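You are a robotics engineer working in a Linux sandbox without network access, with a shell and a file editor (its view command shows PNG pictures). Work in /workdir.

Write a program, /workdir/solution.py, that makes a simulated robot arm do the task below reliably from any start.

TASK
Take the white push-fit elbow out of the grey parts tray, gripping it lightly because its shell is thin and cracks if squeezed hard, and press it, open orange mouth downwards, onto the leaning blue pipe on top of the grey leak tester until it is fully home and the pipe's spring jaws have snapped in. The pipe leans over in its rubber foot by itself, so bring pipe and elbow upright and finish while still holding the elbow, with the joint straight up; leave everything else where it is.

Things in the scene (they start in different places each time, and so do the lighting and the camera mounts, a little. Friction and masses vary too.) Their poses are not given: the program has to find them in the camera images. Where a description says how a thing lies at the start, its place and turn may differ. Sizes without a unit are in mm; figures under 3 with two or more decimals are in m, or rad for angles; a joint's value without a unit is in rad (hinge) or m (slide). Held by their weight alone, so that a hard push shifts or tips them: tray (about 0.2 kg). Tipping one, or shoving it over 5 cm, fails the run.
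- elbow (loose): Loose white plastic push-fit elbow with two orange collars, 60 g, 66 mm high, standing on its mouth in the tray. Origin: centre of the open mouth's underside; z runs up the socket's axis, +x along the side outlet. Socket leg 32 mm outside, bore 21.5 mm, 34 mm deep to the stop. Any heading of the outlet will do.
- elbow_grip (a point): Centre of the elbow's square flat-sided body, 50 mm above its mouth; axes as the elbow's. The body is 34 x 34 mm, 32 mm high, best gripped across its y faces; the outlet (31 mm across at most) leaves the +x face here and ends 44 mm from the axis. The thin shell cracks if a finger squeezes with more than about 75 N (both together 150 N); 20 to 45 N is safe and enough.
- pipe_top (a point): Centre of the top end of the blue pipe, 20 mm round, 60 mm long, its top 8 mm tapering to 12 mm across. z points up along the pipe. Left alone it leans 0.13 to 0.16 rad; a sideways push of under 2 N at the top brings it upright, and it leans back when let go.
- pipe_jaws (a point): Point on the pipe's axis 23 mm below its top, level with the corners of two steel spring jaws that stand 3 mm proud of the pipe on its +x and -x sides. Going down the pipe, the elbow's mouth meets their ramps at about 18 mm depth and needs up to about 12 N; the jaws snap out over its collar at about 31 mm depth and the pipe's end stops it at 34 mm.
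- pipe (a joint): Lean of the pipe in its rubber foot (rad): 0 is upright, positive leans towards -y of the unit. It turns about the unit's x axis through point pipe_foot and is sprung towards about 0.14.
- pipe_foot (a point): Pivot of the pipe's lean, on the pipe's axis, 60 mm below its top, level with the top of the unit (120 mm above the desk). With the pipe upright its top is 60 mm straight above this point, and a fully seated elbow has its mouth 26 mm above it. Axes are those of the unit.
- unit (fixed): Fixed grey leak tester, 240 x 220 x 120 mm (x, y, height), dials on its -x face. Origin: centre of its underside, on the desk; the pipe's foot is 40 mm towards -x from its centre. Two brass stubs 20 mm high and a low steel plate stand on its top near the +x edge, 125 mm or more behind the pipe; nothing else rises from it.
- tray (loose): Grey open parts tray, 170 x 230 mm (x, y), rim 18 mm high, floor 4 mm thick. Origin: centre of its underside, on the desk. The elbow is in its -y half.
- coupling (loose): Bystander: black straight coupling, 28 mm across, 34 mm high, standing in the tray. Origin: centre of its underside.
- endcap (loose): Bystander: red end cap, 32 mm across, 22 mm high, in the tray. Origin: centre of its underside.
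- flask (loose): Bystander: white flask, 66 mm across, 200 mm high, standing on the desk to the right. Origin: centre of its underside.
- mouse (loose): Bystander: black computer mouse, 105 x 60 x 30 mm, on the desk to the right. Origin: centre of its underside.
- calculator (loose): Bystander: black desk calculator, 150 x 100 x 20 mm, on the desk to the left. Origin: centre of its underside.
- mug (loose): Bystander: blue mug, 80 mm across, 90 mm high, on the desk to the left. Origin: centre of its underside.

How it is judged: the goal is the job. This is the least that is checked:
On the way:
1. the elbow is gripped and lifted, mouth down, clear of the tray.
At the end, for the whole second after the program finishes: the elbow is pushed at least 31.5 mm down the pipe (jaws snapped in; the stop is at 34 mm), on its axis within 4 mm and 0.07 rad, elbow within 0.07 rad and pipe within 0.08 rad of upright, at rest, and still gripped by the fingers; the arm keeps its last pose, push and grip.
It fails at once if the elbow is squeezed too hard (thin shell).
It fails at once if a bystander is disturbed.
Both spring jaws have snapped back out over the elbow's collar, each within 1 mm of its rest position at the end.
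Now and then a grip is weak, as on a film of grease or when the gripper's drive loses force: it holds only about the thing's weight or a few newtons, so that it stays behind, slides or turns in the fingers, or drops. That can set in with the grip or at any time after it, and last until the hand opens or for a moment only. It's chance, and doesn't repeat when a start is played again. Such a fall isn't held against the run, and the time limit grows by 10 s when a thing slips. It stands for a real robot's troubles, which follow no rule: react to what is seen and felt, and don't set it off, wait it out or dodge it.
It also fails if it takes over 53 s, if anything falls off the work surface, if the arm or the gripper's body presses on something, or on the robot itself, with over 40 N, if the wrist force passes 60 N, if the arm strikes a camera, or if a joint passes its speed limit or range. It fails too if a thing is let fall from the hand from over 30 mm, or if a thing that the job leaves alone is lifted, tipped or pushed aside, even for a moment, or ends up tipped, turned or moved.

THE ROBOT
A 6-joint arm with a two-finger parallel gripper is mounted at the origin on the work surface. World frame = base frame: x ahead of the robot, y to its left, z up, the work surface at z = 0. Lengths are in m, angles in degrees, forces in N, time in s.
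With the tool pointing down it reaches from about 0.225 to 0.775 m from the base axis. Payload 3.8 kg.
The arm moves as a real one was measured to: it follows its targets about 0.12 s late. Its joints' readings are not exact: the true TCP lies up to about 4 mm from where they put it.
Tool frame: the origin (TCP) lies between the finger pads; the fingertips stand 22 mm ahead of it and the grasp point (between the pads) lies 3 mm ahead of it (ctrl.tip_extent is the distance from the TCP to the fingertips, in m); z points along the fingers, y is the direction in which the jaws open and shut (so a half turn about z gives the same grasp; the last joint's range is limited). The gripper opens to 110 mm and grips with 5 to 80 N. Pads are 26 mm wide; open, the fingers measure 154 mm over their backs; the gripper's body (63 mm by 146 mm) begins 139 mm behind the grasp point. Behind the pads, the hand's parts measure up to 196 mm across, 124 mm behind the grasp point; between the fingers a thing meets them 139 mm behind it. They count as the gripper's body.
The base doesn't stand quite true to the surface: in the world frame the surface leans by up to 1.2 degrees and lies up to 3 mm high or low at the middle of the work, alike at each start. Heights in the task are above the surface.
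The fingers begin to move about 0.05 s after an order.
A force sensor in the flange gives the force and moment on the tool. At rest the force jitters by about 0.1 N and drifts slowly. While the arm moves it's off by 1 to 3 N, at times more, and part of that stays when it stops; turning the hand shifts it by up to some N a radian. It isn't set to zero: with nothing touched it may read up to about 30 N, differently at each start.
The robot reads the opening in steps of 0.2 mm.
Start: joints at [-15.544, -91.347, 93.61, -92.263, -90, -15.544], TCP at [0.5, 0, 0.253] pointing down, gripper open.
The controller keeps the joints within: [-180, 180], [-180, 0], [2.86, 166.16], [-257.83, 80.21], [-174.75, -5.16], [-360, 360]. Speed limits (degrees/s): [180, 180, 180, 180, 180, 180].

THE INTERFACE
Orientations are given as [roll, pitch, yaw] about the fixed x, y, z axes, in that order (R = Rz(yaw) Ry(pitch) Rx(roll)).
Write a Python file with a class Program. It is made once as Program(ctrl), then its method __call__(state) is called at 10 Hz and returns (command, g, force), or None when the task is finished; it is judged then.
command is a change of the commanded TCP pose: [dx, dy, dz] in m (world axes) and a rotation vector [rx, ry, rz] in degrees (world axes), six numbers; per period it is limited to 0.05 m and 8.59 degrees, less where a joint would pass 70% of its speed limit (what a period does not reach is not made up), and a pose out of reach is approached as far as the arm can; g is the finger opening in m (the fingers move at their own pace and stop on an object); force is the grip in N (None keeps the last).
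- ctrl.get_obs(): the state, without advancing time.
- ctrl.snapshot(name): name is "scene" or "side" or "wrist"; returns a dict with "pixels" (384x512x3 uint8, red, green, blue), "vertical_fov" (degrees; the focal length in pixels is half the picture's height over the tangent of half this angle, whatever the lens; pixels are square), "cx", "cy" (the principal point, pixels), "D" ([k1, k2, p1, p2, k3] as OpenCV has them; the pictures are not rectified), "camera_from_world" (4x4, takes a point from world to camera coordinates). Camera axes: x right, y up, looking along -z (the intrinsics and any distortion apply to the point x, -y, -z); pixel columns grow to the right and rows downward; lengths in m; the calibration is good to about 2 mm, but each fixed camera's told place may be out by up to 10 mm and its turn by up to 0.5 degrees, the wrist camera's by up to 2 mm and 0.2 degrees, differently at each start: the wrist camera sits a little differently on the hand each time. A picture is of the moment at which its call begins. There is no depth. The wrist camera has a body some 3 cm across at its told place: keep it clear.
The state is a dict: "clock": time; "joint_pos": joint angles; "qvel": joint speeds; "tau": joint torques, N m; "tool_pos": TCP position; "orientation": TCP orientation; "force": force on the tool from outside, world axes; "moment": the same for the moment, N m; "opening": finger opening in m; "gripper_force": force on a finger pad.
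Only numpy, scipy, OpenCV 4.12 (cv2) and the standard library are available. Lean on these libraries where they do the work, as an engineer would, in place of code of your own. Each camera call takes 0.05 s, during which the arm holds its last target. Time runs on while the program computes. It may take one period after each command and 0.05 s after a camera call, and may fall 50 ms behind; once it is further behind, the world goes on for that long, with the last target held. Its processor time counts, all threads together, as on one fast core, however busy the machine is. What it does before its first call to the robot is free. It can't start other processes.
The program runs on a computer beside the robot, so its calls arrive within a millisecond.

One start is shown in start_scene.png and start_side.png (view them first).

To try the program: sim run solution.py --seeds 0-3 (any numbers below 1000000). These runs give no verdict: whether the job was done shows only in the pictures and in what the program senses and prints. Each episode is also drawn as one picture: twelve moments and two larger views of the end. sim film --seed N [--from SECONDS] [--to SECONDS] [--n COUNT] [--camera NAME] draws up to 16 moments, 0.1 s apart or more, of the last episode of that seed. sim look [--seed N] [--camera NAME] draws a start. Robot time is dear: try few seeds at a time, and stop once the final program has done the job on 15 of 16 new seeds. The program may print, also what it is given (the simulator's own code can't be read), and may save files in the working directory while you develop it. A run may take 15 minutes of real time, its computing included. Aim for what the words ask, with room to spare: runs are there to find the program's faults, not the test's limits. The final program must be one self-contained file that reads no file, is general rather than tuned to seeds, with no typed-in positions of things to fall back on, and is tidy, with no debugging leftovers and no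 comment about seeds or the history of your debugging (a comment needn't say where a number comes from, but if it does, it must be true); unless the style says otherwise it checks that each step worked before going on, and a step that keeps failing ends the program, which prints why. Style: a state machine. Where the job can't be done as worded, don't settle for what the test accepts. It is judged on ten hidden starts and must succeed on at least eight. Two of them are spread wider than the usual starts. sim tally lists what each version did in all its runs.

```bash
cd /workdir; ls -la; sim --help; nproc
```

View /workdir/start_scene.png

View /workdir/start_side.png

```text
total 524
drwxr-xr-x  3 agent agent   4096 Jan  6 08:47 .
drwxr-xr-x 23 root  root    4096 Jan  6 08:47 ..
drwxr-xr-x  2 agent agent   4096 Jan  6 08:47 pics
-rw-r--r--  1 agent agent 274965 Jan  1  1970 start_scene.png
-rw-r--r--  1 agent agent 245072 Jan  1  1970 start_side.png
usage: sim [-h] {run,look,film,tally} ...

positional arguments:
  {run,look,film,tally}

options:
  -h, --help            show this help message and exit
4
```

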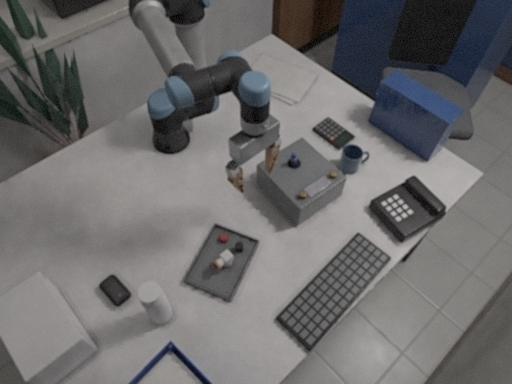

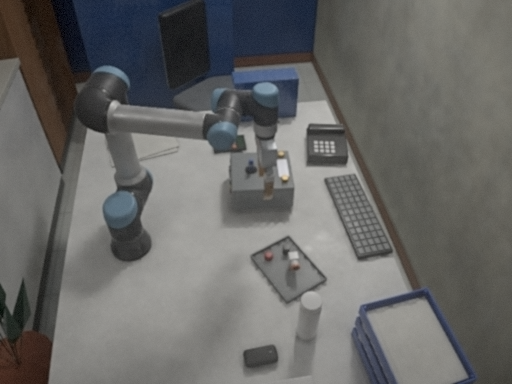

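```bash
cd /workdir; sim run --help; sim look --help; sim film --help; sim tally; sim look --seed 0 --camera wrist; ls pics; python3 -c "import matplotlib; print(matplotlib.__version__)"; python3 -V
```

```text
usage: sim run [-h] [--seeds SEEDS] [--film] program

positional arguments:
  program

options:
  -h, --help     show this help message and exit
  --seeds SEEDS
  --film
usage: sim look [-h] [--seed SEED] [--camera CAMERA]

options:
  -h, --help       show this help message and exit
  --seed SEED
  --camera CAMERA
usage: sim film [-h] [--seed SEED] [--from START] [--to STOP] [--n N]
                [--camera CAMERA]

options:
  -h, --help       show this help message and exit
  --seed SEED
  --from START
  --to STOP
  --n N
  --camera CAMERA
no runs yet
picture: /workdir/pics/look_1.png
look_1.png
Python 3.13.15
Traceback (most recent call last):
  File "<string>", line 1, in <module>
    import matplotlib; print(matplotlib.__version__)
    ^^^^^^^^^^^^^^^^^
ModuleNotFoundError: No module named 'matplotlib'
```

View /workdir/pics/look_1.png

```bash
cd /workdir; for s in 1 2 3 4 5 6; do sim look --seed $s --camera scene; done; python3 -c "
import cv2,numpy as np
im=[cv2.imread(f'pics/look_{i}.png') for i in range(2,8)]
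print(im[0].shape)
cv2.imwrite('m.png',np.vstack([np.hstack(im[:3]),np.hstack(im[3:])]))"
```

View /workdir/m.png

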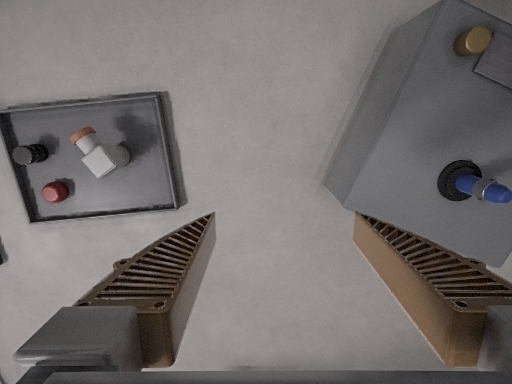

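```text
picture: /workdir/pics/look_2.png
picture: /workdir/pics/look_3.png
picture: /workdir/pics/look_4.png
picture: /workdir/pics/look_5.png
picture: /workdir/pics/look_6.png
picture: /workdir/pics/look_7.png
(384, 512, 3)
```

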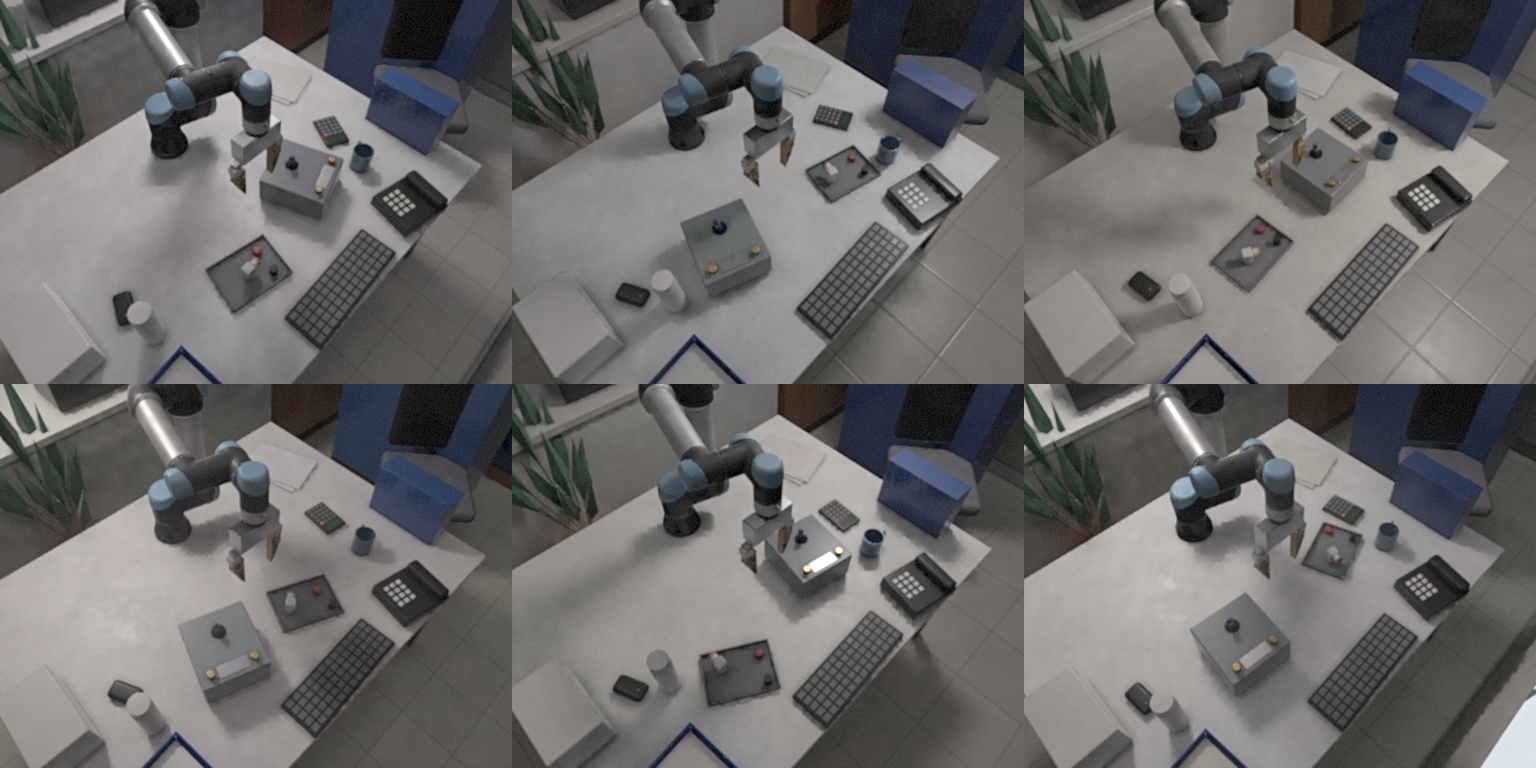

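```bash
cd /workdir; for s in 1 2 3 4 5 6; do sim look --seed $s --camera wrist; done >/dev/null; python3 -c "
import cv2,numpy as np
im=[cv2.imread(f'pics/look_{i}.png') for i in range(8,14)]
cv2.imwrite('m.png',np.vstack([np.hstack(im[:3]),np.hstack(im[3:])]))"
mkdir -p data
cat > probe.py <<'E'
import numpy as np, pickle
from scipy.spatial.transform import Rotation as R
np.set_printoptions(precision=4,suppress=True)
class Program:
    def __init__(s,c):
        s.c=c; st=c.get_obs(); print(st, c.tip_extent, [a for a in dir(c) if a[0]!='_'])
        T=np.eye(4);T[:3,:3]=R.from_euler('xyz',st['orientation'],degrees=True).as_matrix();T[:3,3]=st['tool_pos']
        d={}
        for n in ('scene','side','wrist'):
            p=c.snapshot(n); d[n]=p; print(n,{k:v for k,v in p.items() if k!='pixels'}); print(np.linalg.inv(p['camera_from_world']))
        print(np.linalg.inv(T)@np.linalg.inv(p['camera_from_world']))
        pickle.dump(d,open('data/p0.pkl','wb'))
    def __call__(s,st): return None
E
sim run probe.py --seeds 0
```

View /workdir/m.png

```text
seed 0: ran (1.45 s)
  peaks (forces smoothed over 0.04 s; joint_speed as a share of its limit): {'wrist_N': 0.03, 'joint_speed': 0.0}
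  printed:
    {'clock': 0.0, 'joint_pos': array([-15.5455, -91.3471,  93.6126, -92.2629, -90.0002, -15.5476]), 'qvel': array([ 0.0352, -0.0316, -0.1408,  0.0005, -0.104 , -0.008 ]), 'tau': array([ -0.1932, -23.5266, -24.5697,  -2.8272,  -0.0192,   0.0044]), 'tool_pos': array([0.5   , 0.    , 0.2531]), 'orientation': array([ 179.9995,   -0.0025, -179.9979]), 'force': array([  5.3977,  10.0888, -16.8805]), 'moment': array([ 0.5003, -0.2312,  0.0227]), 'gripper_force': 0.0, 'opening': 0.11058000000000001} 0.022 ['PlanningError', 'get_obs', 'snapshot', 'tip_extent']
    scene {'vertical_fov': 50.43523879830619, 'cx': 260.7217219647053, 'cy': 191.9821076816442, 'D': array([0.0166, 0.    , 0.    , 0.    , 0.    ]), 'camera_from_world': array([[ 0.697 ,  0.717 ,  0.0072, -0.3589],
           [-0.5961,  0.5738,  0.5616,  0.199 ],
           [ 0.3986, -0.3957,  0.8274, -1.6817],
           [ 0.    ,  0.    ,  0.    ,  1.    ]])}
    [[ 0.697  -0.5961  0.3986  1.0391]
     [ 0.717   0.5738 -0.3957 -0.5224]
     [ 0.0072  0.5616  0.8274  1.2822]
     [ 0.      0.      0.      1.    ]]
    side {'vertical_fov': 45.61506267045431, 'cx': 264.007411137266, 'cy': 198.92737860000736, 'D': array([-0.1373,  0.    ,  0.    ,  0.    ,  0.    ]), 'camera_from_world': array([[ 0.9891, -0.1475,  0.0009, -0.4871],
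           [ 0.1073,  0.7235,  0.6819, -0.1512],
           [-0.1012, -0.6744,  0.7314, -1.6703],
           [ 0.    ,  0.    ,  0.    ,  1.    ]])}
    [[ 0.9891  0.1073 -0.1012  0.3289]
     [-0.1475  0.7235 -0.6744 -1.0889]
     [ 0.0009  0.6819  0.7314  1.3252]
     [ 0.      0.      0.      1.    ]]
    wrist {'vertical_fov': 66.35494651157173, 'cx': 259.93822742316996, 'cy': 192.68230399643363, 'D': array([0.0129, 0.    , 0.    , 0.    , 0.    ]), 'camera_from_world': array([[-0.001 , -1.    , -0.0007,  0.0192],
           [ 0.9675, -0.0008, -0.253 , -0.4507],
           [ 0.253 , -0.0009,  0.9675, -0.5866],
           [ 0.    ,  0.    ,  0.    ,  1.    ]])}
    [[-0.001   0.9675  0.253   0.5844]
     [-1.     -0.0008 -0.0009  0.0183]
     [-0.0007 -0.253   0.9675  0.4536]
     [ 0.      0.      0.      1.    ]]
    [[ 0.001  -0.9675 -0.2529 -0.0845]
     [-1.     -0.0008 -0.0009  0.0183]
     [ 0.0007  0.2529 -0.9675 -0.2005]
     [ 0.      0.      0.      1.    ]]
1 run
```

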